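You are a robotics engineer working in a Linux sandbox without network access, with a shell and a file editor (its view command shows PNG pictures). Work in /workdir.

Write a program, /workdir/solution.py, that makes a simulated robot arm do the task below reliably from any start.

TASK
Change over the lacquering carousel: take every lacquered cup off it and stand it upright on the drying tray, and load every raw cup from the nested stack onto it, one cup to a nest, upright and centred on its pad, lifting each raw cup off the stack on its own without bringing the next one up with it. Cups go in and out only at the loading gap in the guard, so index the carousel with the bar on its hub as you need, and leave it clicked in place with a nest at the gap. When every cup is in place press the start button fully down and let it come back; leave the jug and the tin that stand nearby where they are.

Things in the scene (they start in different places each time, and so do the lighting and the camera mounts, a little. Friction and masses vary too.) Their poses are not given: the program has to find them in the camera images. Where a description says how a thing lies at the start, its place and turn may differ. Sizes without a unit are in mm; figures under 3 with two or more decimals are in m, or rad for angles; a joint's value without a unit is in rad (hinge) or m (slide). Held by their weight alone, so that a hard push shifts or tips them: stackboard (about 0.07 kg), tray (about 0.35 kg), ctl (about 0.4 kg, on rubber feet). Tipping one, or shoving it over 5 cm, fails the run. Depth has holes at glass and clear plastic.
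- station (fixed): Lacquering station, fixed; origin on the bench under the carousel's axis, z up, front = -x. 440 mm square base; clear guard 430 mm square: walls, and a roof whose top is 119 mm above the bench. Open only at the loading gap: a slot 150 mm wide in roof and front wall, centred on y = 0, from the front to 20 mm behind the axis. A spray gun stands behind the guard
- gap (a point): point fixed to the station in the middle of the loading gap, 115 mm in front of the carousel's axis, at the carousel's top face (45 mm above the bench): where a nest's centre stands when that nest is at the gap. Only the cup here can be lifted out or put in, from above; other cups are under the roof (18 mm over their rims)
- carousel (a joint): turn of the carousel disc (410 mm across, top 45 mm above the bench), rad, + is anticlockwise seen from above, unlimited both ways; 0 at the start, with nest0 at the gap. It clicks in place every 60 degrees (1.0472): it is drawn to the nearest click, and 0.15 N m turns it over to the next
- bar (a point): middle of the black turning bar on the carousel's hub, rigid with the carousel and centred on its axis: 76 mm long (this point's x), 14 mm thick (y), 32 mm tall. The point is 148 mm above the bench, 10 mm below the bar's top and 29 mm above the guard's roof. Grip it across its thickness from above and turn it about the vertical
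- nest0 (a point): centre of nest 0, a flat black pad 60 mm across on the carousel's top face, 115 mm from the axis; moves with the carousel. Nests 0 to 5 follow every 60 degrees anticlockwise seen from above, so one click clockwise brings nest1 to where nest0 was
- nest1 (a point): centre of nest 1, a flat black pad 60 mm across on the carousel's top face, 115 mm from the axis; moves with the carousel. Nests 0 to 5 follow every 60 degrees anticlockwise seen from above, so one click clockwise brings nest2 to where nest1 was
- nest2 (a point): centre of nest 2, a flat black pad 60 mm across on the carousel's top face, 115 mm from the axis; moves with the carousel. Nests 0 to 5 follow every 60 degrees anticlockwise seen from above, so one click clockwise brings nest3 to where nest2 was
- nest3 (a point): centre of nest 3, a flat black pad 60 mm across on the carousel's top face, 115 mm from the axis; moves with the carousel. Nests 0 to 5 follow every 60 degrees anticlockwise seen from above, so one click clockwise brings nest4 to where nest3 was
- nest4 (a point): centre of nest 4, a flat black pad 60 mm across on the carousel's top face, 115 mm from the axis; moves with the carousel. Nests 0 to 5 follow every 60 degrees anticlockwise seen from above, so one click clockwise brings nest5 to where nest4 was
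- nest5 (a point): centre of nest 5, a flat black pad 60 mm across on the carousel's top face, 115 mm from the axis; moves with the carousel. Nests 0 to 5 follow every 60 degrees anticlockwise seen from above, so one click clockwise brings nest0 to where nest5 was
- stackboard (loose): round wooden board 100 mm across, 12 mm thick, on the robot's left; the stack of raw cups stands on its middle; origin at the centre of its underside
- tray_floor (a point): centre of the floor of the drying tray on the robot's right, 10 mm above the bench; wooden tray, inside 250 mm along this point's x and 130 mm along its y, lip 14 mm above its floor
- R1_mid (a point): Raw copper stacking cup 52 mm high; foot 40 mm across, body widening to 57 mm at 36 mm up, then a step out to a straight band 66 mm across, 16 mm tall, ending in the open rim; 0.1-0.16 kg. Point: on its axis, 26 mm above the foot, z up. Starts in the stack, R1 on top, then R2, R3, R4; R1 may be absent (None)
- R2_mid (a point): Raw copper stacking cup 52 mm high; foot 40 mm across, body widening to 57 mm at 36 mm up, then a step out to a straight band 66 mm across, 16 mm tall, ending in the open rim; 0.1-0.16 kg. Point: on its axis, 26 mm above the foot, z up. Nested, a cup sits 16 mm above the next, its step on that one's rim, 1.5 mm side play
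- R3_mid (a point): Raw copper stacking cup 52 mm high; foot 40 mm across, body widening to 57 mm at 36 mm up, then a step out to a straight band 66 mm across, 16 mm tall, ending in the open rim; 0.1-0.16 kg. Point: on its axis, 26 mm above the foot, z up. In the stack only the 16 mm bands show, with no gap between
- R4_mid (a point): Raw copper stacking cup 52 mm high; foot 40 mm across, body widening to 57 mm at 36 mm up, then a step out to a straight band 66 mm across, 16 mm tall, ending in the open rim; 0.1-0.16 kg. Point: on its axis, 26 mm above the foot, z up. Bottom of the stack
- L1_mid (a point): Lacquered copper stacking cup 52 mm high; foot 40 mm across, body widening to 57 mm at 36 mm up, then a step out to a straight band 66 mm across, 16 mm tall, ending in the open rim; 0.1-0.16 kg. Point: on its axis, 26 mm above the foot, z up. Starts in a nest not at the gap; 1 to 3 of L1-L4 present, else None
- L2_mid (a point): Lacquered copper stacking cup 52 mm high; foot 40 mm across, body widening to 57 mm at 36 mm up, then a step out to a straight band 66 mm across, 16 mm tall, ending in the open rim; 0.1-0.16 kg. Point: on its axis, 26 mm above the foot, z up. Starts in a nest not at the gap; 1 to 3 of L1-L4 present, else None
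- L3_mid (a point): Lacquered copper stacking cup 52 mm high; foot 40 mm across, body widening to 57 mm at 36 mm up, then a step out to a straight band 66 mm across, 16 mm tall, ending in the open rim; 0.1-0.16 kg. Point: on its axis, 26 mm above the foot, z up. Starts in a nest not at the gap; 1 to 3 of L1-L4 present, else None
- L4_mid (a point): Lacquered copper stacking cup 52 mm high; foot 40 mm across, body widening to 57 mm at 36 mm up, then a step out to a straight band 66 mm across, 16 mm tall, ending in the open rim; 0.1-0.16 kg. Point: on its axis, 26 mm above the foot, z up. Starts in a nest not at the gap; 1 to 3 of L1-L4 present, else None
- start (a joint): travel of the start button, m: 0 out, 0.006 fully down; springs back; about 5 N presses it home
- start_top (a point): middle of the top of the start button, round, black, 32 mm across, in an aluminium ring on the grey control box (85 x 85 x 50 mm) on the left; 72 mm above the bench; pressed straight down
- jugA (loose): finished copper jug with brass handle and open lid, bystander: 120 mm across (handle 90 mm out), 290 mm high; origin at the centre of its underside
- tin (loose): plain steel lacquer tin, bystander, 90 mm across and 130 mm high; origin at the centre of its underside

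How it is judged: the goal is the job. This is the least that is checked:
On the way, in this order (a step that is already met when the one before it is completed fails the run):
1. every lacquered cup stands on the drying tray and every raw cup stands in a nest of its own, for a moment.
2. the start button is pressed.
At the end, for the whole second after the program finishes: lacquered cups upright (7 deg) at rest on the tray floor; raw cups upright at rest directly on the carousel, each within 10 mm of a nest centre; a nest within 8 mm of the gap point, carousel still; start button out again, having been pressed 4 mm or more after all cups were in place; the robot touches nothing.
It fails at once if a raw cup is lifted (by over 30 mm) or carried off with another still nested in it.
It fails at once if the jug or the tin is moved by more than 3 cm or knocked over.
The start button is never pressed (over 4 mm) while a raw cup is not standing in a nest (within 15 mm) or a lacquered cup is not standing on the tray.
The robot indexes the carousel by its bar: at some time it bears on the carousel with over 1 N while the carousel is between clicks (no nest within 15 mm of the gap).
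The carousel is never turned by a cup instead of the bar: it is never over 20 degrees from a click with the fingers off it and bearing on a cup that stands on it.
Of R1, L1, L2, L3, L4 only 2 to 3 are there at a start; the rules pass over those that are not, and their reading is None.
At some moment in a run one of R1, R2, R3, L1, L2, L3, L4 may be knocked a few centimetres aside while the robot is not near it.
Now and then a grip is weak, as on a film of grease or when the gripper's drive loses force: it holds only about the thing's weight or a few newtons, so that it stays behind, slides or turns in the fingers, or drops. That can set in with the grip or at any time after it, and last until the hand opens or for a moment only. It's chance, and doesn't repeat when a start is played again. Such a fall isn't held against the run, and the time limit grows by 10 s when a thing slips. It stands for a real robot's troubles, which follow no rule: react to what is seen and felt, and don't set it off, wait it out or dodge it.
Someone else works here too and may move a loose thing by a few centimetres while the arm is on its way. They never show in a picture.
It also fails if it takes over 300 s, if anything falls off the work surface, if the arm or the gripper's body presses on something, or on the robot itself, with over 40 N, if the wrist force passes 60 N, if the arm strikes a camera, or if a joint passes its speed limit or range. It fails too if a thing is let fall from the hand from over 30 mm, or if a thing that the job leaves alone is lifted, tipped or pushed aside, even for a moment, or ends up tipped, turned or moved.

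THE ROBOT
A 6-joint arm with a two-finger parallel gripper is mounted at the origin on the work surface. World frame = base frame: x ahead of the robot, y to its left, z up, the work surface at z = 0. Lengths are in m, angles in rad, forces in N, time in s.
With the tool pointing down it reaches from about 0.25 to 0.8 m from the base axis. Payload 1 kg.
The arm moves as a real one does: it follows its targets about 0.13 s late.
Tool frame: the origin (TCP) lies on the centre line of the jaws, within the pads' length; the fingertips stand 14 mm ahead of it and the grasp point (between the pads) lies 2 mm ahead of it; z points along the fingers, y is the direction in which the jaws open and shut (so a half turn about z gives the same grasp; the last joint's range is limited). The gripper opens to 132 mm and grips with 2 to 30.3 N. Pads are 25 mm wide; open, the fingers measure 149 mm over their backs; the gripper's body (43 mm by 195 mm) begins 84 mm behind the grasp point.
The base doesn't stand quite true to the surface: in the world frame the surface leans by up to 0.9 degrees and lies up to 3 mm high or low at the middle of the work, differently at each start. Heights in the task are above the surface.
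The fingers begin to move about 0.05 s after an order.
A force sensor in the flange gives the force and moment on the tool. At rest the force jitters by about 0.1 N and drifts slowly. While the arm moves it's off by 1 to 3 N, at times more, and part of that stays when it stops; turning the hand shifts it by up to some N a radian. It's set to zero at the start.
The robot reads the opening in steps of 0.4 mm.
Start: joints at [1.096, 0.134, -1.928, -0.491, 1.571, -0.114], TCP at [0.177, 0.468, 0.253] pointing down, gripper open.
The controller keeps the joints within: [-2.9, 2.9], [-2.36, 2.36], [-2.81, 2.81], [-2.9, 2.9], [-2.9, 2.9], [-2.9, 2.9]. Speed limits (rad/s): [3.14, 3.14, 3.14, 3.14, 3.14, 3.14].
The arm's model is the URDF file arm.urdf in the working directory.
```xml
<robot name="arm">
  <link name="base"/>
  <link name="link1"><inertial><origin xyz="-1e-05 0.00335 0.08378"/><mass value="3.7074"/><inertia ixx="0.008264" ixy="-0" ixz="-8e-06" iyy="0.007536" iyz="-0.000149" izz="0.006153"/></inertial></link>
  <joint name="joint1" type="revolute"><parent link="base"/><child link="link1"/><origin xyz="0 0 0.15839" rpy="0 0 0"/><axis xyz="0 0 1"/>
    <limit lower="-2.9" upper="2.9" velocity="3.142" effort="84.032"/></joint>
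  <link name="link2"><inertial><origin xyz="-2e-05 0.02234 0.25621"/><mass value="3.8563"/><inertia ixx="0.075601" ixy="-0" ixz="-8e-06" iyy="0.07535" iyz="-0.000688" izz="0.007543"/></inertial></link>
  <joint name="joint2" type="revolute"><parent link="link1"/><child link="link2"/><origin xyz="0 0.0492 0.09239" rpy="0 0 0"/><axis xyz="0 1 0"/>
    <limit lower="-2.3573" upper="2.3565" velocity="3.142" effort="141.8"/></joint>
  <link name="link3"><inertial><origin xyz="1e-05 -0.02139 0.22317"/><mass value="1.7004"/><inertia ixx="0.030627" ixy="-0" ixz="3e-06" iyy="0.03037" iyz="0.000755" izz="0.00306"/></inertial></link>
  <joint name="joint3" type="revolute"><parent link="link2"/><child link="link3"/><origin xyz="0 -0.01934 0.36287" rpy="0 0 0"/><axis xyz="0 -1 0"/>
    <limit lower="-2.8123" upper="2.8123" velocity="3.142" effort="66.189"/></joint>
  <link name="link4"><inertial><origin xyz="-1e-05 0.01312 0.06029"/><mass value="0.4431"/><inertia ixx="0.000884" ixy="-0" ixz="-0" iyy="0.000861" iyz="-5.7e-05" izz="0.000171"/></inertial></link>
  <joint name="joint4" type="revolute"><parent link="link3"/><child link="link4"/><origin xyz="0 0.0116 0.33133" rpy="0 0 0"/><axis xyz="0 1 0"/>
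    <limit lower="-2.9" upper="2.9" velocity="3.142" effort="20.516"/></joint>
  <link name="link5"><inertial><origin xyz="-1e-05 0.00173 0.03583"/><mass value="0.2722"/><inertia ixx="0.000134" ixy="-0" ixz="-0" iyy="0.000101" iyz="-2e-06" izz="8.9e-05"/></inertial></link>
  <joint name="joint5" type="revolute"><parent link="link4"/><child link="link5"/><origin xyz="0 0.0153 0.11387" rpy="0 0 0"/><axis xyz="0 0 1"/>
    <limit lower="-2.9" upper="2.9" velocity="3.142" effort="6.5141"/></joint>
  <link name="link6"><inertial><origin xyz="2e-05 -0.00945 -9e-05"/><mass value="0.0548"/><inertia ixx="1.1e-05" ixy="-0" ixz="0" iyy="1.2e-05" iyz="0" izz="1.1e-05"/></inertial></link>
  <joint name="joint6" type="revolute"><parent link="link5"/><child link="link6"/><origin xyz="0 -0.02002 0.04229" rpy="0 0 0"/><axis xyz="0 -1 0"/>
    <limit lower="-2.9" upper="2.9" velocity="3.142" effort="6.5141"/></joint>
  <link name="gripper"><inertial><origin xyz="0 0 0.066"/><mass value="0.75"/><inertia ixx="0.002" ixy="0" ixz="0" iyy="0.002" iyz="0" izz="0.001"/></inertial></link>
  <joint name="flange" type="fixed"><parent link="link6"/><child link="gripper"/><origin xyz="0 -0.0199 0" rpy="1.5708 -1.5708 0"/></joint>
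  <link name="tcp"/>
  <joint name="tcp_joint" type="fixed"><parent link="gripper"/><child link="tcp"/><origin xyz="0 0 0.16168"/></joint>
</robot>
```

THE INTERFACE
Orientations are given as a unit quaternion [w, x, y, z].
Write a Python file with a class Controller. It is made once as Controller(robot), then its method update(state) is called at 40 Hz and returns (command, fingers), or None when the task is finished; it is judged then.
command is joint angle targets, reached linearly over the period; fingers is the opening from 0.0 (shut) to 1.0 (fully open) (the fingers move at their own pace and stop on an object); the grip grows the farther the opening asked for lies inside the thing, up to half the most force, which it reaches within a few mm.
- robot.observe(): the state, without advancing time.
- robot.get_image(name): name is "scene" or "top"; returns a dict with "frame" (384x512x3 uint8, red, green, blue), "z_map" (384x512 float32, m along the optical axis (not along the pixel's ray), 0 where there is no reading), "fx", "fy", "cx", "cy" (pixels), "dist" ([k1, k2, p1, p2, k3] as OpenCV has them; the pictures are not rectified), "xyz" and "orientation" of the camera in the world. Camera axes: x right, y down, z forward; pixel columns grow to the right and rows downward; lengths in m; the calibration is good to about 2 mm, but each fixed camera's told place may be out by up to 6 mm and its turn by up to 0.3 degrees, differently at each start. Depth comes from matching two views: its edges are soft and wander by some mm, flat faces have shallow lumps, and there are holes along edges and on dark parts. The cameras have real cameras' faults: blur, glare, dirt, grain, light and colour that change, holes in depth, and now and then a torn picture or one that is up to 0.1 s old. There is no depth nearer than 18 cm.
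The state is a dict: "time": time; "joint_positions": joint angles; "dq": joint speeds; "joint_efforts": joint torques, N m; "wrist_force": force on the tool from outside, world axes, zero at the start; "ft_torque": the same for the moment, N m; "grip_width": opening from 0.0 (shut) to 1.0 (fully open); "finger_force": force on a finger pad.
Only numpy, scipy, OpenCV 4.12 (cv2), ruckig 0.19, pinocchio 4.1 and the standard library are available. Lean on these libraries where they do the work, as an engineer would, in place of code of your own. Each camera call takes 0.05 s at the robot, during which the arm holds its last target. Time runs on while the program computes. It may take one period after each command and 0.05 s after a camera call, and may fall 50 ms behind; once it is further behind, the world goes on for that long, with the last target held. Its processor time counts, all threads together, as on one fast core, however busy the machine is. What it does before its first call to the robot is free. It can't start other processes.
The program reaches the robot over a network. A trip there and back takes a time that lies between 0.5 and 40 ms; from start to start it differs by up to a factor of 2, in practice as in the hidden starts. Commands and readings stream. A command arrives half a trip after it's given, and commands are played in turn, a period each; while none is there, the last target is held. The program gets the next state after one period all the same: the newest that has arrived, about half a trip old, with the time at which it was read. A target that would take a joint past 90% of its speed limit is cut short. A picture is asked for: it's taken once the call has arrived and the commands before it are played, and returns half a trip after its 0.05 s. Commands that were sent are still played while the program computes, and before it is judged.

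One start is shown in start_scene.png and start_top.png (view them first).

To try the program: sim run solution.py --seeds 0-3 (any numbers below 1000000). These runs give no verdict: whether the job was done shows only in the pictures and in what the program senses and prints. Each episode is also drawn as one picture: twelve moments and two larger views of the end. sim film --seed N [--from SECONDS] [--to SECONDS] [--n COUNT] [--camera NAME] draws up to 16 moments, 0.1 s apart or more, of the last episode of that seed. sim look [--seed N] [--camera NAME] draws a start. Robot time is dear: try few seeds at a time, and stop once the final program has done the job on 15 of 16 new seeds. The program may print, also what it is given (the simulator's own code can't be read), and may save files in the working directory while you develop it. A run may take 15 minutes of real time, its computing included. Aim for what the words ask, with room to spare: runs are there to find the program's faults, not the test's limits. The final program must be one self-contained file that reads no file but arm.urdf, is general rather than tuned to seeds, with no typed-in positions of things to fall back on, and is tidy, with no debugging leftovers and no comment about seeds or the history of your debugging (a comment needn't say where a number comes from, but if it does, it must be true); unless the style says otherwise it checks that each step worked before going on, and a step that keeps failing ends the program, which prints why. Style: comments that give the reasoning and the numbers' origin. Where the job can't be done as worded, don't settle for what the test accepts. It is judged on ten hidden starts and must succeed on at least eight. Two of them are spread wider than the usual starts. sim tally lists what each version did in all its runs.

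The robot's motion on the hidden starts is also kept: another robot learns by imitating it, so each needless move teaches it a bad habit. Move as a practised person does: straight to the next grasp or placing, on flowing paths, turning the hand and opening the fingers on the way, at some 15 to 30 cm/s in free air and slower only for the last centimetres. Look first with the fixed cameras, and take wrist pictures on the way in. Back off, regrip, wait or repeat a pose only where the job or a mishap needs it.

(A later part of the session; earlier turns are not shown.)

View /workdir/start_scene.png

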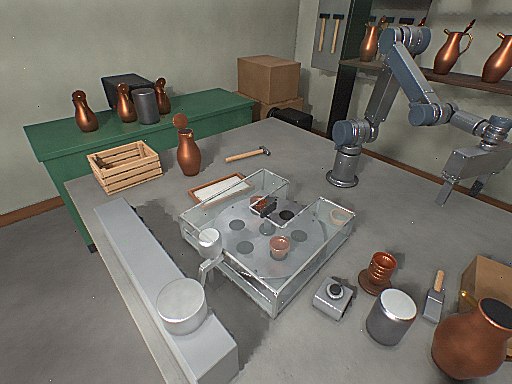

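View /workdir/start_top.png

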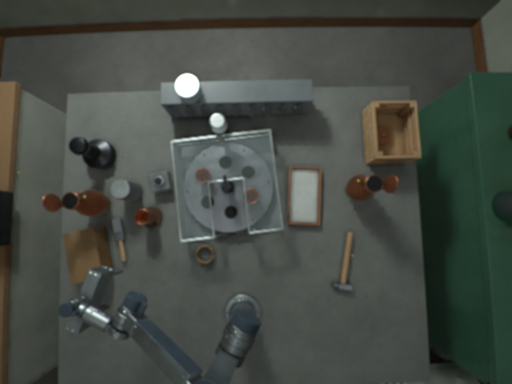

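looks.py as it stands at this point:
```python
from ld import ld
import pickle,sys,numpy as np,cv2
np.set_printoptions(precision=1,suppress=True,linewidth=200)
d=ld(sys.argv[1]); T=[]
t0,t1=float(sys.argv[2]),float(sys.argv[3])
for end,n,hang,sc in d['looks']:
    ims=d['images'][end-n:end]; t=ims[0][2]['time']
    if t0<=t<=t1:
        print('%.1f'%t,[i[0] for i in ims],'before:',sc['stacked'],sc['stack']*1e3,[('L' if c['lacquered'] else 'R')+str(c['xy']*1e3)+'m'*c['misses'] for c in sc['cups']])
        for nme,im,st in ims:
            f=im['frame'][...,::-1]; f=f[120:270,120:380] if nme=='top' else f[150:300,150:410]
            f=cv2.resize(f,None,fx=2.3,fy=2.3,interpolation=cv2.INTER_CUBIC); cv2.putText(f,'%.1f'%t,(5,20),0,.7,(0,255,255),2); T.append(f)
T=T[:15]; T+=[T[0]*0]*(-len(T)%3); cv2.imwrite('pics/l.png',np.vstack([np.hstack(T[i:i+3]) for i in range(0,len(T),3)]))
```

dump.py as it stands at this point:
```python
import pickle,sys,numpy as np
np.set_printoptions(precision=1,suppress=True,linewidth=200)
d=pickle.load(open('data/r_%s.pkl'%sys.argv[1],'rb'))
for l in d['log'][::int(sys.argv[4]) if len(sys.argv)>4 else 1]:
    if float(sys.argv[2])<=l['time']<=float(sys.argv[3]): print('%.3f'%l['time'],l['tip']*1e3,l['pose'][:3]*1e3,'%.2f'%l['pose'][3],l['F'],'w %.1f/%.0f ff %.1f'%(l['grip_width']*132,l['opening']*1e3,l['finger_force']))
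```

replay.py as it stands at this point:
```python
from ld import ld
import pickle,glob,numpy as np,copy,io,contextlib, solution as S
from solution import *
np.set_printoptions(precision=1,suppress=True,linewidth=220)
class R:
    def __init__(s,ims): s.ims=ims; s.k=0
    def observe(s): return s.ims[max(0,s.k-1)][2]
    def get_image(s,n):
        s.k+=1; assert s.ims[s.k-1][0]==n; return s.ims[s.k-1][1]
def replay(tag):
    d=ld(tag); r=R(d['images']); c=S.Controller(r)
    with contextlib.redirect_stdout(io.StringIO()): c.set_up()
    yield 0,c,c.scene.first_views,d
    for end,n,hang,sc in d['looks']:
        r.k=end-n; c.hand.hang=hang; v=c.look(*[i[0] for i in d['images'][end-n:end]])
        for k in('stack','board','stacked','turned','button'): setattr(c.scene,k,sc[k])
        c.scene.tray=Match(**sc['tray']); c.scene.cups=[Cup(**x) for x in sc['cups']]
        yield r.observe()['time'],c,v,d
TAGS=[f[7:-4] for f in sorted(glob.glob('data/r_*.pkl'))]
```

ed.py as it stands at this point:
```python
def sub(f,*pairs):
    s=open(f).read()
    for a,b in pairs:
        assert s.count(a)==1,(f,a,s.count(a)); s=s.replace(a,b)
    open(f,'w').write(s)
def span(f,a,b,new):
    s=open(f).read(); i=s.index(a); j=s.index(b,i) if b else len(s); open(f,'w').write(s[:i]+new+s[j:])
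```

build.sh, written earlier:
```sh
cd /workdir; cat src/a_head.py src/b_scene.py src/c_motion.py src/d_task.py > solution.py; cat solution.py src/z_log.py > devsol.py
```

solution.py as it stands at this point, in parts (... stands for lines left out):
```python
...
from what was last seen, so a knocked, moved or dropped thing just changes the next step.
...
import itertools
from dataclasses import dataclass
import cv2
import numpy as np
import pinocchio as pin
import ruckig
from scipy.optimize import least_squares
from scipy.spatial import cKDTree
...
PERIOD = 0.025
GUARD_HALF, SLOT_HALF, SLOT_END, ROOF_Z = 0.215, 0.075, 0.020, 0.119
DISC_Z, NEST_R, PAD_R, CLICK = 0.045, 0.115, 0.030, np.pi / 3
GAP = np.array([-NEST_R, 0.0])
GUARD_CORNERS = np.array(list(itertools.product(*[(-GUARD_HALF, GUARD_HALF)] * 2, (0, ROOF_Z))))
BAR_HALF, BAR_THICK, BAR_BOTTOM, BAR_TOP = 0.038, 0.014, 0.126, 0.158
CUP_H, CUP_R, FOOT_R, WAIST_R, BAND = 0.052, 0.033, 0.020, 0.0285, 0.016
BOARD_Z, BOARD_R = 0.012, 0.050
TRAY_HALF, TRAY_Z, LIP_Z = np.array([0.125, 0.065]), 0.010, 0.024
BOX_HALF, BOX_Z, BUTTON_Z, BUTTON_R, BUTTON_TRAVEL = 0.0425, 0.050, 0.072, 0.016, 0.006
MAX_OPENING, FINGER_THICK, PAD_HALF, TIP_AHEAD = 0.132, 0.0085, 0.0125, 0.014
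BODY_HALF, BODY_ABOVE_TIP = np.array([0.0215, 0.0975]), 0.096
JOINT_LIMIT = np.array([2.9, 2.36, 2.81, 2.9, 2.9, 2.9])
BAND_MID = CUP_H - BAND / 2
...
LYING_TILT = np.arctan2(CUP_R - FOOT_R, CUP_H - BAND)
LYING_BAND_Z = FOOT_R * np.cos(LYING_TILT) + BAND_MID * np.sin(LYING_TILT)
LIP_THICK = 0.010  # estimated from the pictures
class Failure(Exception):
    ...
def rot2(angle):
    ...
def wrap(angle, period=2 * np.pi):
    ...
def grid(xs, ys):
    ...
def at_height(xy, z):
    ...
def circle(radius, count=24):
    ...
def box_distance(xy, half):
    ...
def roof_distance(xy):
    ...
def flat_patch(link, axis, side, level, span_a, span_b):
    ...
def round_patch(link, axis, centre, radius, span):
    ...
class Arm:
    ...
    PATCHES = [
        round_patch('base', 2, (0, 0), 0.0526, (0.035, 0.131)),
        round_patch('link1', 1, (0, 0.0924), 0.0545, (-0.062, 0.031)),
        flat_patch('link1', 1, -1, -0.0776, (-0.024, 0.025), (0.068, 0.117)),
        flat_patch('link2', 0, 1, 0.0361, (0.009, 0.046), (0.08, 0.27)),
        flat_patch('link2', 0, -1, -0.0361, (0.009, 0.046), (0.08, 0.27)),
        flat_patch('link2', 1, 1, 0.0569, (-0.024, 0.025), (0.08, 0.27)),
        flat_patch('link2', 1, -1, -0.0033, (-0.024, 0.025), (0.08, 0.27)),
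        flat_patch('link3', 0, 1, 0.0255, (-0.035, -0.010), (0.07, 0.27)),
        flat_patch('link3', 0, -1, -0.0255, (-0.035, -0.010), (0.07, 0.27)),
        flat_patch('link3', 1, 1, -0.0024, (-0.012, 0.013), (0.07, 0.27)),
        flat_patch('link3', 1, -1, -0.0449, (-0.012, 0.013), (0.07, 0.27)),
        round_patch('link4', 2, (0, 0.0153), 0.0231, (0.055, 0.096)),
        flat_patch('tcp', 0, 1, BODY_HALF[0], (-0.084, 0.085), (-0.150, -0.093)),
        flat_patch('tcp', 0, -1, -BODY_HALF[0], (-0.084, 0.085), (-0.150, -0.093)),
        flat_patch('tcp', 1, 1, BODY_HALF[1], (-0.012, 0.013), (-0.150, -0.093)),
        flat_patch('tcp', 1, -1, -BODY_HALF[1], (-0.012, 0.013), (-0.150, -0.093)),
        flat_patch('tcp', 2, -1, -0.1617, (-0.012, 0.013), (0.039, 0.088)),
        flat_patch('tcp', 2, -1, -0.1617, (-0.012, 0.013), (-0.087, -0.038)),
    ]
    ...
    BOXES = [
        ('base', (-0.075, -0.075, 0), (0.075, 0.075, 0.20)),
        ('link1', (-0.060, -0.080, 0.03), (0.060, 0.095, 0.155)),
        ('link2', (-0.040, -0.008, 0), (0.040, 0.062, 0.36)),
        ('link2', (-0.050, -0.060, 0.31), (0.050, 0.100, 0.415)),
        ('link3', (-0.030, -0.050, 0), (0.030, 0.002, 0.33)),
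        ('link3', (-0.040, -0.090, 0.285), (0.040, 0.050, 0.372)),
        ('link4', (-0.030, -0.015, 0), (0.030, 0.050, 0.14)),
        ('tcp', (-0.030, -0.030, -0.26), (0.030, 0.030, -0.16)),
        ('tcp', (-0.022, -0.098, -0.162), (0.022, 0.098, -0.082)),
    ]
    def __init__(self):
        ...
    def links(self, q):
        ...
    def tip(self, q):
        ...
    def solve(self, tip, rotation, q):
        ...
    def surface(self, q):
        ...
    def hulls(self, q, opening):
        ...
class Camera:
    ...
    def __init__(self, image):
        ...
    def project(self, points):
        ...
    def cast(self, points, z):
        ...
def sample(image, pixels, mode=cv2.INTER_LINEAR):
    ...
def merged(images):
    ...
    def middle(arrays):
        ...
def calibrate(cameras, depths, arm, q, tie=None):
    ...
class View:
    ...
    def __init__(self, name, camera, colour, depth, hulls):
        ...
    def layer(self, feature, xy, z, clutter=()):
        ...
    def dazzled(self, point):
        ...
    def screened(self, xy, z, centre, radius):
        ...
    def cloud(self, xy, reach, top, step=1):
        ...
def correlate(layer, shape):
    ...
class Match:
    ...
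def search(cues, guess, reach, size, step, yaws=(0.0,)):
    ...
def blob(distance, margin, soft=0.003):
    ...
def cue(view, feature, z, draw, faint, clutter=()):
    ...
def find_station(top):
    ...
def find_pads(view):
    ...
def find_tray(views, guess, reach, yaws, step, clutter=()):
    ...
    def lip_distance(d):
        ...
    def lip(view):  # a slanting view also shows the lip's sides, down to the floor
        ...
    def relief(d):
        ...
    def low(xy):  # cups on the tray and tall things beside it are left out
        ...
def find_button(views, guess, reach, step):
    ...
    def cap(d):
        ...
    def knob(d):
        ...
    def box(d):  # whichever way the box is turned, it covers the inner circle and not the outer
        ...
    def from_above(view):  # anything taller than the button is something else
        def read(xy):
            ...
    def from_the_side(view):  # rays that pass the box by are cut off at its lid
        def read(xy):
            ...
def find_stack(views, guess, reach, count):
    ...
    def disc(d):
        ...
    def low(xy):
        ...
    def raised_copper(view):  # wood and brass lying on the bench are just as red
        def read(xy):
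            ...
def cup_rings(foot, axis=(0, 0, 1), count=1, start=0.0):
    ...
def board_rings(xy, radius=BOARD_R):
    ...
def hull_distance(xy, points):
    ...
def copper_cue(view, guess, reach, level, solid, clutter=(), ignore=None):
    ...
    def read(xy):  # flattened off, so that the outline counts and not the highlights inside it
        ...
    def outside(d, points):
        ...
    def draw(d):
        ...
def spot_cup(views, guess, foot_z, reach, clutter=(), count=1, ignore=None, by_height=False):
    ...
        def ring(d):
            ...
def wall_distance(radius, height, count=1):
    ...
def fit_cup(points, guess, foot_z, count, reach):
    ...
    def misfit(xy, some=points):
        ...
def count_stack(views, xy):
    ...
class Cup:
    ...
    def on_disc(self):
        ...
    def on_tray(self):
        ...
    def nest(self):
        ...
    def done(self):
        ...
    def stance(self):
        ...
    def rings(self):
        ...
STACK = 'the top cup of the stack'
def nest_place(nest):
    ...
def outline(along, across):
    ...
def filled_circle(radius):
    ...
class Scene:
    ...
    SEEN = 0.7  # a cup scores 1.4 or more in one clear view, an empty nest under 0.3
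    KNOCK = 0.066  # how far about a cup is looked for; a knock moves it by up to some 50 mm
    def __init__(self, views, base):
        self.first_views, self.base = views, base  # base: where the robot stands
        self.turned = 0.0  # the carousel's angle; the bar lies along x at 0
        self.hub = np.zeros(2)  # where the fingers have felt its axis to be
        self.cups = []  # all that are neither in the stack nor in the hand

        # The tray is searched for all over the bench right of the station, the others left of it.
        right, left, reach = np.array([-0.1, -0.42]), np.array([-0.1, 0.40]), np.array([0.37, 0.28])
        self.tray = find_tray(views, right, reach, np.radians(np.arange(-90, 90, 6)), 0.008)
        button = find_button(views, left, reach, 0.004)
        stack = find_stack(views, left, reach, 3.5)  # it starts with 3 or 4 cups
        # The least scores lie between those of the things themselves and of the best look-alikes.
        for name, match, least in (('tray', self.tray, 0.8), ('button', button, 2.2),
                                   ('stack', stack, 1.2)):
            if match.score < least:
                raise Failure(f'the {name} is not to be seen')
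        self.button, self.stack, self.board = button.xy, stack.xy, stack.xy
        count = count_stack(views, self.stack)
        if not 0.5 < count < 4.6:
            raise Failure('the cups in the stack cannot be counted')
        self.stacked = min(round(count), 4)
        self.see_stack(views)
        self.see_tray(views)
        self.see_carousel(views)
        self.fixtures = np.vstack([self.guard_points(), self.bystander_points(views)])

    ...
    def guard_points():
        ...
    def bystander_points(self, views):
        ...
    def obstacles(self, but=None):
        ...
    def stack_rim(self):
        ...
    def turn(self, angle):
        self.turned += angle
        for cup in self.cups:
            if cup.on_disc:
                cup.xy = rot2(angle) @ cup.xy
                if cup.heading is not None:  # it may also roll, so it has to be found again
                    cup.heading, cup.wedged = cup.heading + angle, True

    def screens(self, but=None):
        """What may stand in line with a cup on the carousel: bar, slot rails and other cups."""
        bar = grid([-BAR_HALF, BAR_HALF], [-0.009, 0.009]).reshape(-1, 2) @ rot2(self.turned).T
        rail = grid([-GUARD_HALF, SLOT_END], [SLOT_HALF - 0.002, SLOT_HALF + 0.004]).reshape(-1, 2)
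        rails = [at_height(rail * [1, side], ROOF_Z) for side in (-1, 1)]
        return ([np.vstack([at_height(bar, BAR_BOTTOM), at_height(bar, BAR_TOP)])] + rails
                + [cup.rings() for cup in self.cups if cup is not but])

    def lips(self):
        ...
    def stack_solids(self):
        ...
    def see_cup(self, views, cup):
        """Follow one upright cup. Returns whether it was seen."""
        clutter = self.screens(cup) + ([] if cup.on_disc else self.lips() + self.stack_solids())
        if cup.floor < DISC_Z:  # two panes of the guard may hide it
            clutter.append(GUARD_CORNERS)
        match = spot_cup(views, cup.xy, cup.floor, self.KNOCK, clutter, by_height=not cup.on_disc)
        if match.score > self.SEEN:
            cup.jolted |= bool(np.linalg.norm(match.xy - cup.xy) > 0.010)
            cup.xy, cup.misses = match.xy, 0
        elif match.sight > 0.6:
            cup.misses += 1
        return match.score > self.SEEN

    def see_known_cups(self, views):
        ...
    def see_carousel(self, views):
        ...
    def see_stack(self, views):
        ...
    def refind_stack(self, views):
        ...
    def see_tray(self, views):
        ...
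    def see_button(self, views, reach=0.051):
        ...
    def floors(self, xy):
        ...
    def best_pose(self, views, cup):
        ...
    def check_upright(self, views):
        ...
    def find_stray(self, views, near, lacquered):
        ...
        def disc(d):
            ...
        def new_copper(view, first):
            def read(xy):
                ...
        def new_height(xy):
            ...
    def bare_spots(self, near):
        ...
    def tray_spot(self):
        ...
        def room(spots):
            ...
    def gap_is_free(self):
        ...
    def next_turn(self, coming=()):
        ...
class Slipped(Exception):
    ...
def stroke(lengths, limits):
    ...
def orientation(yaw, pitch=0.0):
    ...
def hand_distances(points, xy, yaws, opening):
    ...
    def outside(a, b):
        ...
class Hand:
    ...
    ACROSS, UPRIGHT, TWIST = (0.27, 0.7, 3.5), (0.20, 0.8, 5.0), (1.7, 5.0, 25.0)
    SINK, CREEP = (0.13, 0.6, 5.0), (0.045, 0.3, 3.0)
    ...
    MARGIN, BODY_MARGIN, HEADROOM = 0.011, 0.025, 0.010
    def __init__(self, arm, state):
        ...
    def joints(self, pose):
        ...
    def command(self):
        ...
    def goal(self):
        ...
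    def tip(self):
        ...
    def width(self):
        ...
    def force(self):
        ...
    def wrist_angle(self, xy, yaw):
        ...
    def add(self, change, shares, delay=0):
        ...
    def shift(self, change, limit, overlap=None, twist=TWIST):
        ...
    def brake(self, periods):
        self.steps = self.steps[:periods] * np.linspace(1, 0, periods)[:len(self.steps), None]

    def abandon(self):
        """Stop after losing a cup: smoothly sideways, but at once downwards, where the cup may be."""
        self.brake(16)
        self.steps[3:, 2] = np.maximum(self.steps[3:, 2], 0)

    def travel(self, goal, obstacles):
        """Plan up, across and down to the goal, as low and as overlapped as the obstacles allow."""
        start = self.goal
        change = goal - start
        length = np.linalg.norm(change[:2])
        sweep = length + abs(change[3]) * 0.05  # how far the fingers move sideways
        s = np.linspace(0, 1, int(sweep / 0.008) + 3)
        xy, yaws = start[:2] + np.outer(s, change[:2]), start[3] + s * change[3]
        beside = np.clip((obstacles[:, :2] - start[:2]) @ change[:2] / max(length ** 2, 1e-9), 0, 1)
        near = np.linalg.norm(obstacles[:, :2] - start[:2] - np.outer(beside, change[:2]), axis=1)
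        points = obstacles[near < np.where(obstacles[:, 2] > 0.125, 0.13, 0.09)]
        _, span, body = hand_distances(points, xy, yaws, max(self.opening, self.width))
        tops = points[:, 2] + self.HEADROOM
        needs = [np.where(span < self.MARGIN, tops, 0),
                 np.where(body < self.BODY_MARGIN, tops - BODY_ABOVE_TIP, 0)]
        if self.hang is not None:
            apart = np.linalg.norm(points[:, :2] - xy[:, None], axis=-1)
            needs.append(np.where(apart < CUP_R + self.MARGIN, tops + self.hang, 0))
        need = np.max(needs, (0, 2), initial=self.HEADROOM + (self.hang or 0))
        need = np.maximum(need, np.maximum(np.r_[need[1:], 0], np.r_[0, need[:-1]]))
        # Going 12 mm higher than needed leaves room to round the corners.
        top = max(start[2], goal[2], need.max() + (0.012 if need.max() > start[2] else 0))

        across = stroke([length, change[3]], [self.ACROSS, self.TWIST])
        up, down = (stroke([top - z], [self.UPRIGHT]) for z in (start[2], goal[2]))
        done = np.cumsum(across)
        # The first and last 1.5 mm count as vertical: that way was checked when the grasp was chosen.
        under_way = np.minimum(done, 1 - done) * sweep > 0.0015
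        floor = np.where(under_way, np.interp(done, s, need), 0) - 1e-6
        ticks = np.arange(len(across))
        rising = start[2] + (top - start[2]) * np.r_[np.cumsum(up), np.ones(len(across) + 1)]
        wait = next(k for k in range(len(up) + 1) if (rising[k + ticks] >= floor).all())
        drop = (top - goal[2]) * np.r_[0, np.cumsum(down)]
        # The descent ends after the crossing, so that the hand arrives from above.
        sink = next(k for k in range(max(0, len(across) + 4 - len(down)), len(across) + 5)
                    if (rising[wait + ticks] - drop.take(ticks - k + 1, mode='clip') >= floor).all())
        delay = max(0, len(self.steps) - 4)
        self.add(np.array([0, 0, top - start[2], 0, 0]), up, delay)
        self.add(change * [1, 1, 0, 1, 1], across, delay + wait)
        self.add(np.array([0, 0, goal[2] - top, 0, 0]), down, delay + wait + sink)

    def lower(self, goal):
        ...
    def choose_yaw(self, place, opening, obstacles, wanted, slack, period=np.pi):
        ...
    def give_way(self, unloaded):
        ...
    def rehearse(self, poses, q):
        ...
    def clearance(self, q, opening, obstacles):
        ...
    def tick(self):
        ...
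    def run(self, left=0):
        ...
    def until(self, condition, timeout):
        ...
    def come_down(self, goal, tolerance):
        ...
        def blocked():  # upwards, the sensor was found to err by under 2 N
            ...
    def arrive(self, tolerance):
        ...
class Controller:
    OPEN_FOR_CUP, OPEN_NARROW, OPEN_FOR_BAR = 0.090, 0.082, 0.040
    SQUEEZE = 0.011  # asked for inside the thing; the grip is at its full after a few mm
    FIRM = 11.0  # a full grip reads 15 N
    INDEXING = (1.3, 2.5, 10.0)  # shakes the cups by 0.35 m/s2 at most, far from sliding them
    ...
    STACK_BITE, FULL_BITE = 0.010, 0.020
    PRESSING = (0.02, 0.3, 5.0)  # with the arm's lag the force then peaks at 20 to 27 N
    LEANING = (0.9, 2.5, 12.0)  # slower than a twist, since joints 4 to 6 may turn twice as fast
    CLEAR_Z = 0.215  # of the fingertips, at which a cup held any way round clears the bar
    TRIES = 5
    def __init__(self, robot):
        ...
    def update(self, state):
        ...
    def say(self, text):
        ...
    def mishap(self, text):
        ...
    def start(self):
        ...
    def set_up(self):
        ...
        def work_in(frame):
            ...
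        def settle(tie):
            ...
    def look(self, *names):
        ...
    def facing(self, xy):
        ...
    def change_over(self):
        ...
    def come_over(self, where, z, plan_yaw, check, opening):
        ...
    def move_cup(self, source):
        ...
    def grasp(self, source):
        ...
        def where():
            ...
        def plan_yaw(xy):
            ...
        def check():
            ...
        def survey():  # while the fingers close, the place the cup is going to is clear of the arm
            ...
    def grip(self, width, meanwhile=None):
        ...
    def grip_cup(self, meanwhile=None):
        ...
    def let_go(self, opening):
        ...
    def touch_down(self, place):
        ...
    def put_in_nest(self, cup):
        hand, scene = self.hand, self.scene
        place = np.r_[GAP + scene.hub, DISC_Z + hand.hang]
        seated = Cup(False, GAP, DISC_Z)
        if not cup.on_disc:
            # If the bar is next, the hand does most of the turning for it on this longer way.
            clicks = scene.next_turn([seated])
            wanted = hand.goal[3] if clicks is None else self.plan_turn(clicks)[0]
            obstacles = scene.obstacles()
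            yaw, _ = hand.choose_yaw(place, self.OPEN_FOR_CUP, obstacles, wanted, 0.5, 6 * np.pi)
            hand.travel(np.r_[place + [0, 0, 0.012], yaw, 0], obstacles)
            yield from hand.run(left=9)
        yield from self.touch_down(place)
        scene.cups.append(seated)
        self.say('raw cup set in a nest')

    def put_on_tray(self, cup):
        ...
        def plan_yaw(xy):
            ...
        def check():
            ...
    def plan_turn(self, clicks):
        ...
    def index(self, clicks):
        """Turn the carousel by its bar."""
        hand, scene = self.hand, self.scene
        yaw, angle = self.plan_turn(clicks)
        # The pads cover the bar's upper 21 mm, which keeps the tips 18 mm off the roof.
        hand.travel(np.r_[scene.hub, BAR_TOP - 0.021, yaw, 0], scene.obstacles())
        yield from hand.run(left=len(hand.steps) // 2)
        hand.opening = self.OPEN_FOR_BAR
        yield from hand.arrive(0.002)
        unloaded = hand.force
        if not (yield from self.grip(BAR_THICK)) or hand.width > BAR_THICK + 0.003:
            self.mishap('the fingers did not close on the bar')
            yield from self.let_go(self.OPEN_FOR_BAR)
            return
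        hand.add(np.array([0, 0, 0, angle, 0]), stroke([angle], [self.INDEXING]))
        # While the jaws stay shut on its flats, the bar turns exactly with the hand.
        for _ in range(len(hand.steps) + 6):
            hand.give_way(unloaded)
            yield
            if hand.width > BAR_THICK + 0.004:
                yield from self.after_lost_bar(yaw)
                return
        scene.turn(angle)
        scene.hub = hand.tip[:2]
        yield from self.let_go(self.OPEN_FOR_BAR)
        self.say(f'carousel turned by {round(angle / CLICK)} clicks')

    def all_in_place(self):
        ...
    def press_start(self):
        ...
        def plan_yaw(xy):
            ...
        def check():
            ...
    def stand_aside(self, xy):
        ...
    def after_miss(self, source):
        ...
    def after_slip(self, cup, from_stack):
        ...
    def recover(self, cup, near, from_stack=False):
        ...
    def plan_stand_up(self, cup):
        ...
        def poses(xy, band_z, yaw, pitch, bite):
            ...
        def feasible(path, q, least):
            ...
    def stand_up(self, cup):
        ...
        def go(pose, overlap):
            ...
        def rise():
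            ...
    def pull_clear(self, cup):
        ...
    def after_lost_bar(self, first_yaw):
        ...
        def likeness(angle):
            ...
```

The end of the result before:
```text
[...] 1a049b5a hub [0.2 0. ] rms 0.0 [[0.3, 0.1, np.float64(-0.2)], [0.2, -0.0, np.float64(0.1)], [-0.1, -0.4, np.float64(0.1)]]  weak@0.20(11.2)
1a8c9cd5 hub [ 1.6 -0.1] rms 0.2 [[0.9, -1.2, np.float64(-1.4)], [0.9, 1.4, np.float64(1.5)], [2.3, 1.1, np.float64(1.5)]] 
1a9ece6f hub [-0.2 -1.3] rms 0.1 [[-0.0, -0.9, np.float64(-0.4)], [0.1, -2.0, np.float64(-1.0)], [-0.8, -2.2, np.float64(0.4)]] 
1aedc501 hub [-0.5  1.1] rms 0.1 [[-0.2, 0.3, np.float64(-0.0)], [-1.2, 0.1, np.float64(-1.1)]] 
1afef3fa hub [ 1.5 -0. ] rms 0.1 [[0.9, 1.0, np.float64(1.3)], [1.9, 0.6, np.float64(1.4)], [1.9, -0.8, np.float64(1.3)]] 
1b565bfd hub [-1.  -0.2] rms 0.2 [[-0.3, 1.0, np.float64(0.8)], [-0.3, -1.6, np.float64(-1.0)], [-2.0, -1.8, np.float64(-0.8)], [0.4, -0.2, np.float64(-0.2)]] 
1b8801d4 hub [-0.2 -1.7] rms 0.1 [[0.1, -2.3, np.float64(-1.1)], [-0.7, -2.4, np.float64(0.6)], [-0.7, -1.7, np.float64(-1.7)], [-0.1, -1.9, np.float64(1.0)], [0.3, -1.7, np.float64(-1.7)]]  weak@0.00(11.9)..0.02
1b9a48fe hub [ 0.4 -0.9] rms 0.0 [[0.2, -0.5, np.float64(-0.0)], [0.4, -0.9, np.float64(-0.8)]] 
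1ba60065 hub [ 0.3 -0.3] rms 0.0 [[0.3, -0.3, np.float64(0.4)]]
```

```bash
cd /workdir && export OMP_NUM_THREADS=1 OPENBLAS_NUM_THREADS=1; python3 looks.py 1a8c9cd5 19 50; python3 dump.py 1a8c9cd5 20.1 23.4 3;  python3 - <<'E'
import pickle,glob,numpy as np
from solution import *
O=[]
for f in sorted(glob.glob('data/r_*.pkl')):
    d=pickle.load(open(f,'rb'))
    if d['texts'][-1][1]=='finished':
        O+=[round(np.linalg.norm(c['xy']-nest_place(Cup(**c).nest))*1e3,1) for c in d['looks'][-1][3]['cups'] if c['floor']==DISC_Z]
print(np.sort(O))
E
```

```text
19.1 ['scene'] before: 3 [-212.6  335. ] ['L[115.8  -0.3]', 'R[-57.5 -99.6]', 'L[-284.9 -329.8]']
19.8 ['scene'] before: 3 [-212.   335.4] ['L[115.8  -0.3]', 'R[-57.5 -99.6]', 'L[-284.9 -329.8]']
20.0 ['top'] before: 3 [-211.6  335. ] ['L[115.8  -0.3]', 'R[-57.5 -99.6]', 'L[-284.9 -329.8]']
29.9 ['scene'] before: 2 [-211.6  335. ] ['L[-59.9 -98.7]', 'R[-55.6 101.4]', 'L[-284.9 -329.8]', 'R[57.5 99.6]']
30.6 ['scene'] before: 2 [-210.7  333.9] ['L[-59.9 -98.7]', 'R[-55.6 101.4]', 'L[-284.9 -329.8]', 'R[57.5 99.6]']
30.8 ['top'] before: 2 [-211.5  333.3] ['L[-59.9 -98.7]', 'R[-55.6 101.4]', 'L[-284.9 -329.8]', 'R[57.5 99.6]']
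38.9 ['scene'] before: 1 [-211.5  333.3] ['L[-116.9    1.1]', 'R[59.3 98.3]', 'L[-284.9 -329.8]', 'R[109.2  -2.9]', 'R[-57.5  99.6]']
39.8 ['top'] before: 1 [-211.5  333.3] ['L[-115.     0.5]', 'R[59.3 98.3]', 'L[-284.9 -329.8]', 'R[109.2  -2.9]', 'R[-57.5  99.6]']
42.2 ['top'] before: 1 [-211.5  333.3] ['R[59.3 98.3]', 'L[-284.3 -327.3]', 'R[109.2  -2.9]', 'R[-57.5  99.6]']
46.9 ['scene'] before: 1 [-211.5  333.3] ['R[59.3 98.3]', 'L[-282.2 -298. ]', 'R[109.2  -2.9]', 'R[-57.5  99.6]', 'L[-228.8 -386.9]']
47.7 ['scene'] before: 1 [-214.2  332.6] ['R[59.3 98.3]', 'L[-282.2 -298. ]', 'R[109.2  -2.9]', 'R[-57.5  99.6]', 'L[-228.8 -386.9]']
47.9 ['top'] before: 1 [-213.5  336. ] ['R[59.3 98.3]', 'L[-282.2 -298. ]', 'R[109.2  -2.9]', 'R[-57.5  99.6]', 'L[-228.8 -386.9]']
20.150 [-211.9  335.7   86.2] [-212.   335.4   86.1] 0.26 [-3.9 -0.9  0.1] w 64.2/55 ff 15.2
20.225 [-211.9  335.8   86.3] [-212.   335.4   87.6] 0.26 [-3.5 -0.8 -0.2] w 63.9/55 ff 15.1
20.300 [-211.9  335.8   86.3] [-212.   335.4   92.5] 0.26 [-3.3 -1.1 -0.3] w 63.9/55 ff 15.1
20.375 [-212.5  335.5   86.3] [-212.   335.4  101.8] 0.26 [-2.2  0.8  0.5] w 63.9/55 ff 15.2
20.450 [-214.9  333.9   88.5] [-212.   335.3  114.8] 0.26 [-2.9 -1.6 -2.3] w 63.1/55 ff 15.0
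20.525 [-216.3  332.8   96.2] [-211.7  334.3  129.5] 0.26 [-3.4 -1.5 -2. ] w 62.7/55 ff 15.1
20.600 [-216.2  332.9  108.7] [-210.7  331.   144.4] 0.27 [-3.9 -1.1 -1.7] w 62.7/55 ff 15.1
20.675 [-215.8  333.1  123.6] [-208.7  324.2  158.8] 0.27 [-3.3 -2.3 -1.5] w 62.7/55 ff 15.1
20.750 [-215.2  331.1  138.8] [-205.7  313.8  170.8] 0.28 [-3.6 -1.7 -1.8] w 62.7/55 ff 15.1
20.825 [-213.2  325.2  153.3] [-201.6  299.6  178.6] 0.29 [-3.1 -0.9 -0.5] w 62.7/55 ff 15.1
20.900 [-209.9  315.5  165.6] [-196.6  282.4  182.2] 0.30 [-3.2 -0.4  0.4] w 62.7/55 ff 15.1
20.975 [-204.3  302.7  175.3] [-191.1  263.5  183. ] 0.32 [-4.4 -0.2 -0. ] w 62.7/55 ff 15.1
21.050 [-197.7  286.9  181.2] [-185.5  244.2  183. ] 0.33 [-2.8  0.1 -0.1] w 62.7/55 ff 15.1
21.125 [-192.4  268.1  182.3] [-179.9  224.9  183. ] 0.35 [-4.  -1.3 -0.2] w 62.7/55 ff 15.1
21.200 [-187.2  248.6  181.8] [-174.2  205.6  183. ] 0.36 [-3.9 -0.7 -0.9] w 62.7/55 ff 15.1
21.275 [-181.7  229.2  181.4] [-168.6  186.4  183. ] 0.38 [-3.8 -0.8 -0.9] w 62.7/55 ff 15.1
21.350 [-176.1  209.9  181.3] [-163.   167.1  183. ] 0.39 [-4.2 -0.9 -0.8] w 62.7/55 ff 15.1
21.425 [-170.4  190.7  181.3] [-157.4  147.8  183. ] 0.41 [-2.7 -0.6 -0.9] w 62.7/55 ff 15.1
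21.500 [-164.7  171.4  181.3] [-151.8  128.5  183. ] 0.42 [-2.5 -2.1 -1.7] w 62.7/55 ff 15.1
21.575 [-159.1  152.2  181.2] [-146.2  109.2  183. ] 0.44 [-2.4 -0.  -1.1] w 62.7/55 ff 15.1
21.650 [-154.2  132.9  181.1] [-140.6   89.9  183. ] 0.45 [-2.8 -1.5 -0.8] w 62.7/55 ff 15.1
21.725 [-149.8  113.7  181.2] [-135.    70.7  182.7] 0.47 [-2.5 -1.7 -1.5] w 62.7/55 ff 15.1
21.800 [-144.1   94.6  181.5] [-129.5   51.8  180.4] 0.48 [-2.9 -1.5 -0.9] w 62.7/55 ff 15.1
21.875 [-138.4   75.5  181.2] [-124.5   34.6  174.3] 0.50 [-2.5 -0.8 -0.7] w 62.7/55 ff 15.1
21.950 [-132.7   56.9  178.9] [-120.4   20.4  164.1] 0.51 [-2.8 -2.3 -1. ] w 62.7/55 ff 15.1
22.025 [-127.1   39.8  173.6] [-117.3    9.9  150.7] 0.51 [-1.8 -1.4 -0.3] w 62.7/55 ff 15.1
22.100 [-122.4   25.4  164.2] [-115.3    3.1  136.1] 0.52 [-2.3 -1.9 -0.2] w 62.7/55 ff 15.1
22.175 [-117.4   14.2  153. ] [-114.4   -0.2  122.1] 0.52 [-2.6 -2.4  0.1] w 62.7/55 ff 15.1
22.250 [-114.7    6.9  139.2] [-114.1   -1.2  110.6] 0.52 [-1.9 -2.3 -0.8] w 62.7/55 ff 15.1
22.325 [-114.3    3.3  124.7] [-114.1   -1.2  103.2] 0.52 [-1.9 -1.3 -1.2] w 62.7/55 ff 15.1
22.400 [-114.7    2.   112.5] [-114.1   -1.2   99.6] 0.52 [-1.7 -1.3 -0.2] w 62.7/55 ff 15.1
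22.475 [-115.     1.9  104.3] [-114.1   -1.2   97.5] 0.52 [-2.9 -1.3 -1.2] w 62.7/55 ff 15.1
22.550 [-114.6    1.6  100.3] [-114.1   -1.2   94.6] 0.52 [-2.4 -1.6 -1.2] w 62.7/55 ff 15.1
22.625 [-113.8    1.    98.4] [-114.1   -1.2   91.4] 0.52 [-2.2 -1.5 -0.7] w 62.7/55 ff 15.1
22.700 [-113.3    0.2   96.1] [-114.1   -1.2   88.6] 0.52 [-2.3 -1.8 -0.6] w 62.7/55 ff 15.1
22.775 [-113.5   -0.3   92.7] [-114.1   -1.2   87.2] 0.52 [-2.4 -2.  -1.1] w 62.7/55 ff 15.1
22.850 [-114.    -0.6   89.4] [-114.1   -1.2   87. ] 0.52 [-2.9 -1.6 -0.8] w 62.7/55 ff 15.1
22.925 [-113.5   -1.    88.1] [-114.1   -1.2   87. ] 0.52 [-2.1 -1.5  2.3] w 62.7/55 ff 15.2
23.000 [-113.3   -1.2   87.9] [-114.1   -1.2   87. ] 0.52 [-1.8 -1.4  2.8] w 62.7/90 ff 15.2
23.075 [-113.6   -1.3   87.6] [-114.1   -1.2   87. ] 0.52 [-2.8 -1.5  0.3] w 71.0/90 ff 0.0
23.150 [-113.8   -1.3   87.4] [-114.1   -1.2   87.3] 0.52 [-2.6 -1.3  0.4] w 84.9/90 ff 0.0
23.225 [-113.8   -1.3   87.3] [-114.1   -1.2   89.6] 0.52 [-2.8 -1.4  0.4] w 88.8/90 ff 0.0
23.300 [-113.9   -1.3   87.3] [-114.1   -1.2   95.6] 0.52 [-2.4 -1.   0.8] w 89.6/90 ff 0.0
23.375 [-115.8   -0.9   87. ] [-114.    -1.2  105.7] 0.52 [-2.4 -1.7  0.2] w 90.0/90 ff 0.0
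[0.1 0.1 0.3 0.4 0.5 0.5 0.6 0.6 0.8 0.8 0.8 0.9 0.9 0.9 0.9 1.  1.  1.
 1.1 1.1 1.1 1.1 1.1 1.2 1.2 1.2 1.2 1.3 1.3 1.3 1.3 1.3 1.4 1.4 1.4 1.4
 1.4 1.5 1.5 1.7 1.7 1.7 1.7 1.8 1.8 1.8 1.9 1.9 1.9 2.  2.  2.1 2.1 2.1
 2.2 2.2 2.3 2.3 2.4 2.4 2.5 2.6 2.6 2.6 2.7 2.7 2.7 2.8 2.8 2.8 2.9 2.9
 3.  3.  3.  3.1 3.1 3.2 3.3 3.3 3.4 3.4 3.6 3.6 3.6 3.8 4.1 4.2 4.2 4.5
 5.2 5.3 6.6]
```

```bash
cd /workdir && export OMP_NUM_THREADS=1 OPENBLAS_NUM_THREADS=1; cat > mv.py <<'E'
from replay import *
import solution
orig=solution.spot_cup; ctx={}
def spy(views,guess,foot_z,reach,*a,**k):
    m=orig(views,guess,foot_z,reach,*a,**k)
    if reach==Scene.KNOCK and m.score>.7:
        dd=np.linalg.norm(m.xy-guess)*1e3; ctx.setdefault('all',[]).append((m.score,m.sight,dd,foot_z))
        if dd>7:
            again=orig(views,m.xy,foot_z,.003,*a,**k)
            print(ctx['tag'],'%.1f'%ctx['t'],[v.name for v in views],'z',foot_z,'moved %.0f score %.2f sight %.2f sight there %.2f'%(dd,m.score,m.sight,again.sight))
    return m
solution.spot_cup=spy
for tag in TAGS:
    for t,c,v,d in replay(tag):
        if any('DROP' in x for _,x in d['texts']): break
        if not t: continue
        ctx.update(tag=tag,t=t); s=c.scene; tip=c.arm.tip(np.array(c.robot.observe()['joint_positions']))
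        if v[0].name=='top' and tip[1]<.1 or len(v)==2: s.see_tray(v)
        if len(v)==2: s.see_known_cups(v)
        if len(v)==1 and v[0].name=='scene' and np.linalg.norm(tip[:2]-GAP)<.07:
            for k in s.cups:
                if k.on_disc and k.nest==0: s.see_cup(v,k)
A=np.array(ctx['all']); g=A[A[:,2]<7]; print(len(A),'good: score pct',np.percentile(g[:,0],[0,2,10,50]),'sight',np.percentile(g[:,1],[0,2,10,50])*100)
E
python3 mv.py
```

```text
18f58c67 41.4 ['top', 'scene'] z 0.01 moved 44 score 6.85 sight 0.98 sight there 0.83
18f58c67 46.6 ['top', 'scene'] z 0.01 moved 45 score 6.73 sight 0.98 sight there 0.83
191c9ea2 59.3 ['top', 'scene'] z 0.01 moved 26 score 3.69 sight 0.90 sight there 0.87
1992124e 57.9 ['scene'] z 0.045 moved 48 score 1.51 sight 0.82 sight there 0.65
19e54ce1 55.5 ['top', 'scene'] z 0.01 moved 29 score 3.96 sight 0.90 sight there 0.67
19e54ce1 65.2 ['top', 'scene'] z 0.01 moved 30 score 1.05 sight 0.56 sight there 0.67
19f730a9 54.1 ['top', 'scene'] z 0.01 moved 25 score 4.61 sight 0.96 sight there 0.86
1a0396d3 43.9 ['top', 'scene'] z 0.01 moved 29 score 4.94 sight 0.84 sight there 0.74
1a0396d3 44.2 ['top', 'scene'] z 0.01 moved 28 score 5.17 sight 0.84 sight there 0.78
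1a8c9cd5 42.2 ['top'] z 0.01 moved 29 score 0.85 sight 0.20 sight there 0.43
1a8c9cd5 54.0 ['top', 'scene'] z 0.01 moved 30 score 4.17 sight 0.62 sight there 0.66
1a9ece6f 34.3 ['top', 'scene'] z 0.01 moved 17 score 0.93 sight 0.60 sight there 0.64
1b565bfd 55.4 ['top', 'scene'] z 0.045 moved 43 score 4.43 sight 1.00 sight there 1.00
1b8801d4 45.9 ['top', 'scene'] z 0.045 moved 37 score 4.25 sight 1.00 sight there 1.00
471 good: score pct [0.8 1.5 1.9 4.2] sight [27.7 61.7 75.2 95.1]
```

```bash
cd /workdir && export OMP_NUM_THREADS=1 OPENBLAS_NUM_THREADS=1; python3 - <<'E'
from ed import *
sub('src/b_scene.py',
("""        if match.score > self.SEEN:
            cup.jolted |= bool(np.linalg.norm(match.xy - cup.xy) > 0.010)
""","""        moved = bool(np.linalg.norm(match.xy - cup.xy) > 0.010)
        if moved and self.SEEN < match.score < 1.3 and match.sight < 0.7:
            return False  # a half-hidden cup can be outdone by a faint look-alike next to it
        if match.score > self.SEEN:
            cup.jolted |= moved
"""),
("""        self.hub = np.zeros(2)  # where the fingers have felt its axis to be
""","""        self.hub = np.zeros(2)  # where the fingers have felt its axis to be
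        self.hub_clues = [(*row, 0.0) for row in 0.5 * np.eye(2)]  # the cameras' word, weighted low
"""),
("""    def screens(self, but=None):""","""    def feel_hub(self, felt):
        \"\"\"Refine the axis from hand poses (x, y, yaw) with the bar gripped. The jaws centre the
        hand across the bar only; along it the hand can creep by millimetres.\"\"\"
        self.hub_clues += [(-np.sin(yaw), np.cos(yaw), y * np.cos(yaw) - x * np.sin(yaw))
                           for x, y, yaw in felt]
        clues = np.array(self.hub_clues)
        self.hub = np.linalg.lstsq(clues[:, :2], clues[:, 2], rcond=None)[0]

    def screens(self, but=None):"""))
sub('src/c_motion.py',
('''    def travel(self, goal, obstacles):
        """Plan up, across and down to the goal, as low and as overlapped as the obstacles allow."""''',
'''    def travel(self, goal, obstacles, overlap=4):
        """Plan up, across and down to the goal, as low and as rounded as the obstacles allow,
        beginning `overlap` periods before the other strokes end."""'''),
("delay = max(0, len(self.steps) - 4)","delay = max(0, len(self.steps) - overlap)"))
sub('src/d_task.py',
("""        for _ in range(len(hand.steps) + 6):
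            hand.give_way(unloaded)
            yield
""","""        felt = []
        for _ in range(len(hand.steps) + 6):
            hand.give_way(unloaded)
            yield
            felt.append((*hand.tip[:2], hand.pose[3]))
"""),
("        scene.hub = hand.tip[:2]\n","        scene.feel_hub(felt)\n"),
("""            hand.travel(np.r_[place + [0, 0, 0.012], yaw, 0], obstacles)
""","""            if cup.floor > BOARD_Z + BAND / 2:
                # A brisk start swerves by 5 mm, which would tilt a nested cup in the fingers: it
                # has 1.5 mm of play at first, and by its taper 4 mm after the first centimetre.
                hand.shift([0, 0, 0.010], hand.CREEP)
            hand.travel(np.r_[place + [0, 0, 0.012], yaw, 0], obstacles, overlap=8)
"""),
("""        # While the jaws stay shut on its flats, the bar turns exactly with the hand.
        felt = []
""","""        felt = []
        # While the jaws stay shut on its flats, the bar turns exactly with the hand.
"""))
E
sh build.sh; python3 -m pyflakes solution.py; sim run devsol.py --seeds 303-304| grep -v 'set in a nest\|turned by';  python3 dump.py 1a8c9cd5 20.1 22.0 2
```

```text
seed 303: ran (61.11 s, 1.4 s of it while the program computed)
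  peaks (forces smoothed over 0.04 s; joint_speed as a share of its limit): {'wrist_N': 27.38, 'joint_speed': 0.41}; upsets: ['L2 knocked at 58.9 s']
  printed:
       0.3 s  4 raw cups, 2 lacquered
      16.4 s  lacquered cup set on the tray
      21.2 s  a cup slipped out of the fingers
      47.2 s  lacquered cup set on the tray
      59.2 s  start button pressed
      59.2 s  finished
    tag 1a8c9cd5
    cups [(False, [60.1, 98.3], 0.045, 0, [2.6, -1.3]), (True, [-285.7, -329.8], 0.01, 0, False), (False, [115.1, -1.8], 0.045, 0, [0.1, -1.8]), (False, [-55.8, 99.4], 0.045, 0, [1.7, -0.2]), (True, [-242.6, -372.2], 0.01, 0, False), (False, [-114.5, 0.9], 0.045, 0, [0.5, 0.9])]
seed 304: ran (49.93 s, 1.38 s of it while the program computed)
  peaks (forces smoothed over 0.04 s; joint_speed as a share of its limit): {'wrist_N': 26.84, 'joint_speed': 0.52}
  printed:
       0.3 s  3 raw cups, 2 lacquered
      16.6 s  lacquered cup set on the tray
      36.1 s  lacquered cup set on the tray
      48.4 s  start button pressed
      48.4 s  finished
    tag 192a80a7
    cups [(False, [55.0, -99.7], 0.045, 0, [-2.5, -0.1]), (True, [-311.2, -453.0], 0.01, 0, False), (False, [114.2, 0.9], 0.045, 0, [-0.8, 0.9]), (True, [-263.6, -515.7], 0.01, 0, False), (False, [-113.4, -0.6], 0.045, 0, [1.6, -0.6])]
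seed 303 drawn, picture: /workdir/pics/film_72_303.png
seed 304 drawn, picture: /workdir/pics/film_72_304.png
2 run
20.133 [-210.3  336.3   96.4] [-211.7  335.9   90. ] 0.26 [-3.8 -1.8  0.5] w 90.0/90 ff 0.0
20.183 [-209.9  336.8   95.3] [-211.7  335.9   88.2] 0.26 [-3.6 -1.5  0.4] w 90.0/90 ff 0.0
20.233 [-209.7  337.    93.8] [-211.7  335.9   86.9] 0.26 [-3.1 -1.6  0.3] w 90.0/90 ff 0.0
20.283 [-210.1  336.8   91.7] [-211.7  335.9   86.2] 0.26 [-3.3 -1.3  0.9] w 90.0/90 ff 0.0
20.400 [-211.3  336.1   87.2] [-211.7  335.9   86. ] 0.26 [-2.9 -1.6  0.5] w 90.0/90 ff 0.0
20.450 [-211.5  336.    86.4] [-211.7  335.9   86. ] 0.26 [-2.8 -1.7  0.1] w 90.0/55 ff 0.0
20.558 [-211.4  336.1   86.3] [-211.7  335.9   86. ] 0.26 [-3.2 -1.7  0.8] w 84.9/55 ff 0.0
20.608 [-211.4  336.1   86.3] [-211.7  335.9   86. ] 0.26 [-2.9 -1.4  0.3] w 75.0/55 ff 0.0
20.658 [-211.5  336.2   86.3] [-211.7  335.9   86. ] 0.26 [-4.  -0.6  1.7] w 64.2/55 ff 15.4
20.708 [-211.5  336.3   86.3] [-211.7  335.9   86.2] 0.26 [-3.5 -1.   0.3] w 63.9/55 ff 15.2
20.758 [-211.5  336.3   86.3] [-211.7  335.9   86.9] 0.26 [-3.2 -0.8  0.2] w 63.9/55 ff 15.1
20.808 [-211.5  336.3   86.3] [-211.7  335.9   88.2] 0.26 [-3.2 -1.2  0.3] w 63.9/55 ff 15.1
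20.858 [-211.5  336.3   86.3] [-211.7  335.9   90. ] 0.26 [-3.4 -0.4  0.9] w 63.9/55 ff 15.0
20.908 [-211.7  336.2   86.2] [-211.7  335.9   92. ] 0.26 [-2.9 -0.5  1.5] w 62.7/55 ff 3.9
20.958 [-212.4  335.7   86. ] [-211.7  335.9   93.8] 0.26 [-3.1 -0.4  0.2] w 62.7/55 ff 3.0
21.008 [-213.1  335.3   86.9] [-211.7  335.9   95.5] 0.26 [-3.5 -0.2  0.1] w 62.7/55 ff 2.9
21.058 [-213.5  335.1   88.7] [-211.7  335.9   97.4] 0.26 [-3.1 -0.2 -0.2] w 62.7/55 ff 2.9
21.108 [-213.7  334.9   90.8] [-211.7  335.9  100.4] 0.26 [-3.5 -1.   0.2] w 62.7/55 ff 2.9
21.158 [-214.   334.7   92.8] [-211.7  335.9  105.1] 0.26 [-3.3 -1.  -0.2] w 62.7/55 ff 2.9
21.208 [-214.   334.7   95.2] [-211.7  335.9  111.8] 0.26 [-3.9 -0.6  0.2] w 59.1/55 ff 0.3
21.258 [-213.9  334.8   98.6] [-211.7  335.7  119.9] 0.26 [-3.8 -1.4 -0.3] w 56.3/90 ff 0.0
21.308 [-213.7  334.9  103.5] [-211.5  335.   127.7] 0.26 [-3.4 -0.5 -0.5] w 56.7/90 ff 0.0
21.358 [-213.6  334.9  109.8] [-211.1  333.7  134.7] 0.26 [-3.3 -1.1  0. ] w 63.9/90 ff 0.0
21.408 [-213.4  335.   117.4] [-210.5  331.9  140.3] 0.26 [-3.4 -1.   0.3] w 74.2/90 ff 0.0
21.458 [-213.2  335.1  125.4] [-209.9  329.8  144.4] 0.27 [-3.1 -1.2  0.3] w 84.1/90 ff 0.0
21.508 [-213.1  334.9  132.8] [-209.4  327.8  146.9] 0.27 [-3.5 -1.7  0.3] w 88.0/90 ff 0.0
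21.558 [-212.7  333.9  138.9] [-209.   326.5  148. ] 0.27 [-3.  -1.   0.9] w 89.2/90 ff 0.0
21.608 [-212.1  332.3  143.4] [-208.9  326.1  148.2] 0.27 [-3.3 -1.1  0.6] w 89.6/90 ff 0.0
21.658 [-211.4  330.4  146.2] [-208.9  326.1  148.2] 0.27 [-3.1 -1.5  0.6] w 90.0/90 ff 0.0
21.708 [-210.7  328.7  147.5] [-208.9  326.1  148.2] 0.27 [-3.2 -1.1  0.6] w 90.0/90 ff 0.0
21.817 [-210.1  326.9  147.5] [-208.9  326.2  148.1] 0.27 [-3.2 -0.9 -0.2] w 90.0/90 ff 0.0
21.867 [-210.   326.5  147.4] [-209.   326.7  147.4] 0.27 [-2.9 -1.  -0.2] w 90.0/90 ff 0.0
21.917 [-209.8  326.4  147.5] [-209.4  327.8  145.6] 0.27 [-3.3 -1.2 -0.1] w 90.0/90 ff 0.0
21.967 [-209.6  326.5  147.7] [-210.   329.6  142. ] 0.27 [-3.1 -0.9 -0.2] w 90.0/90 ff 0.0
```

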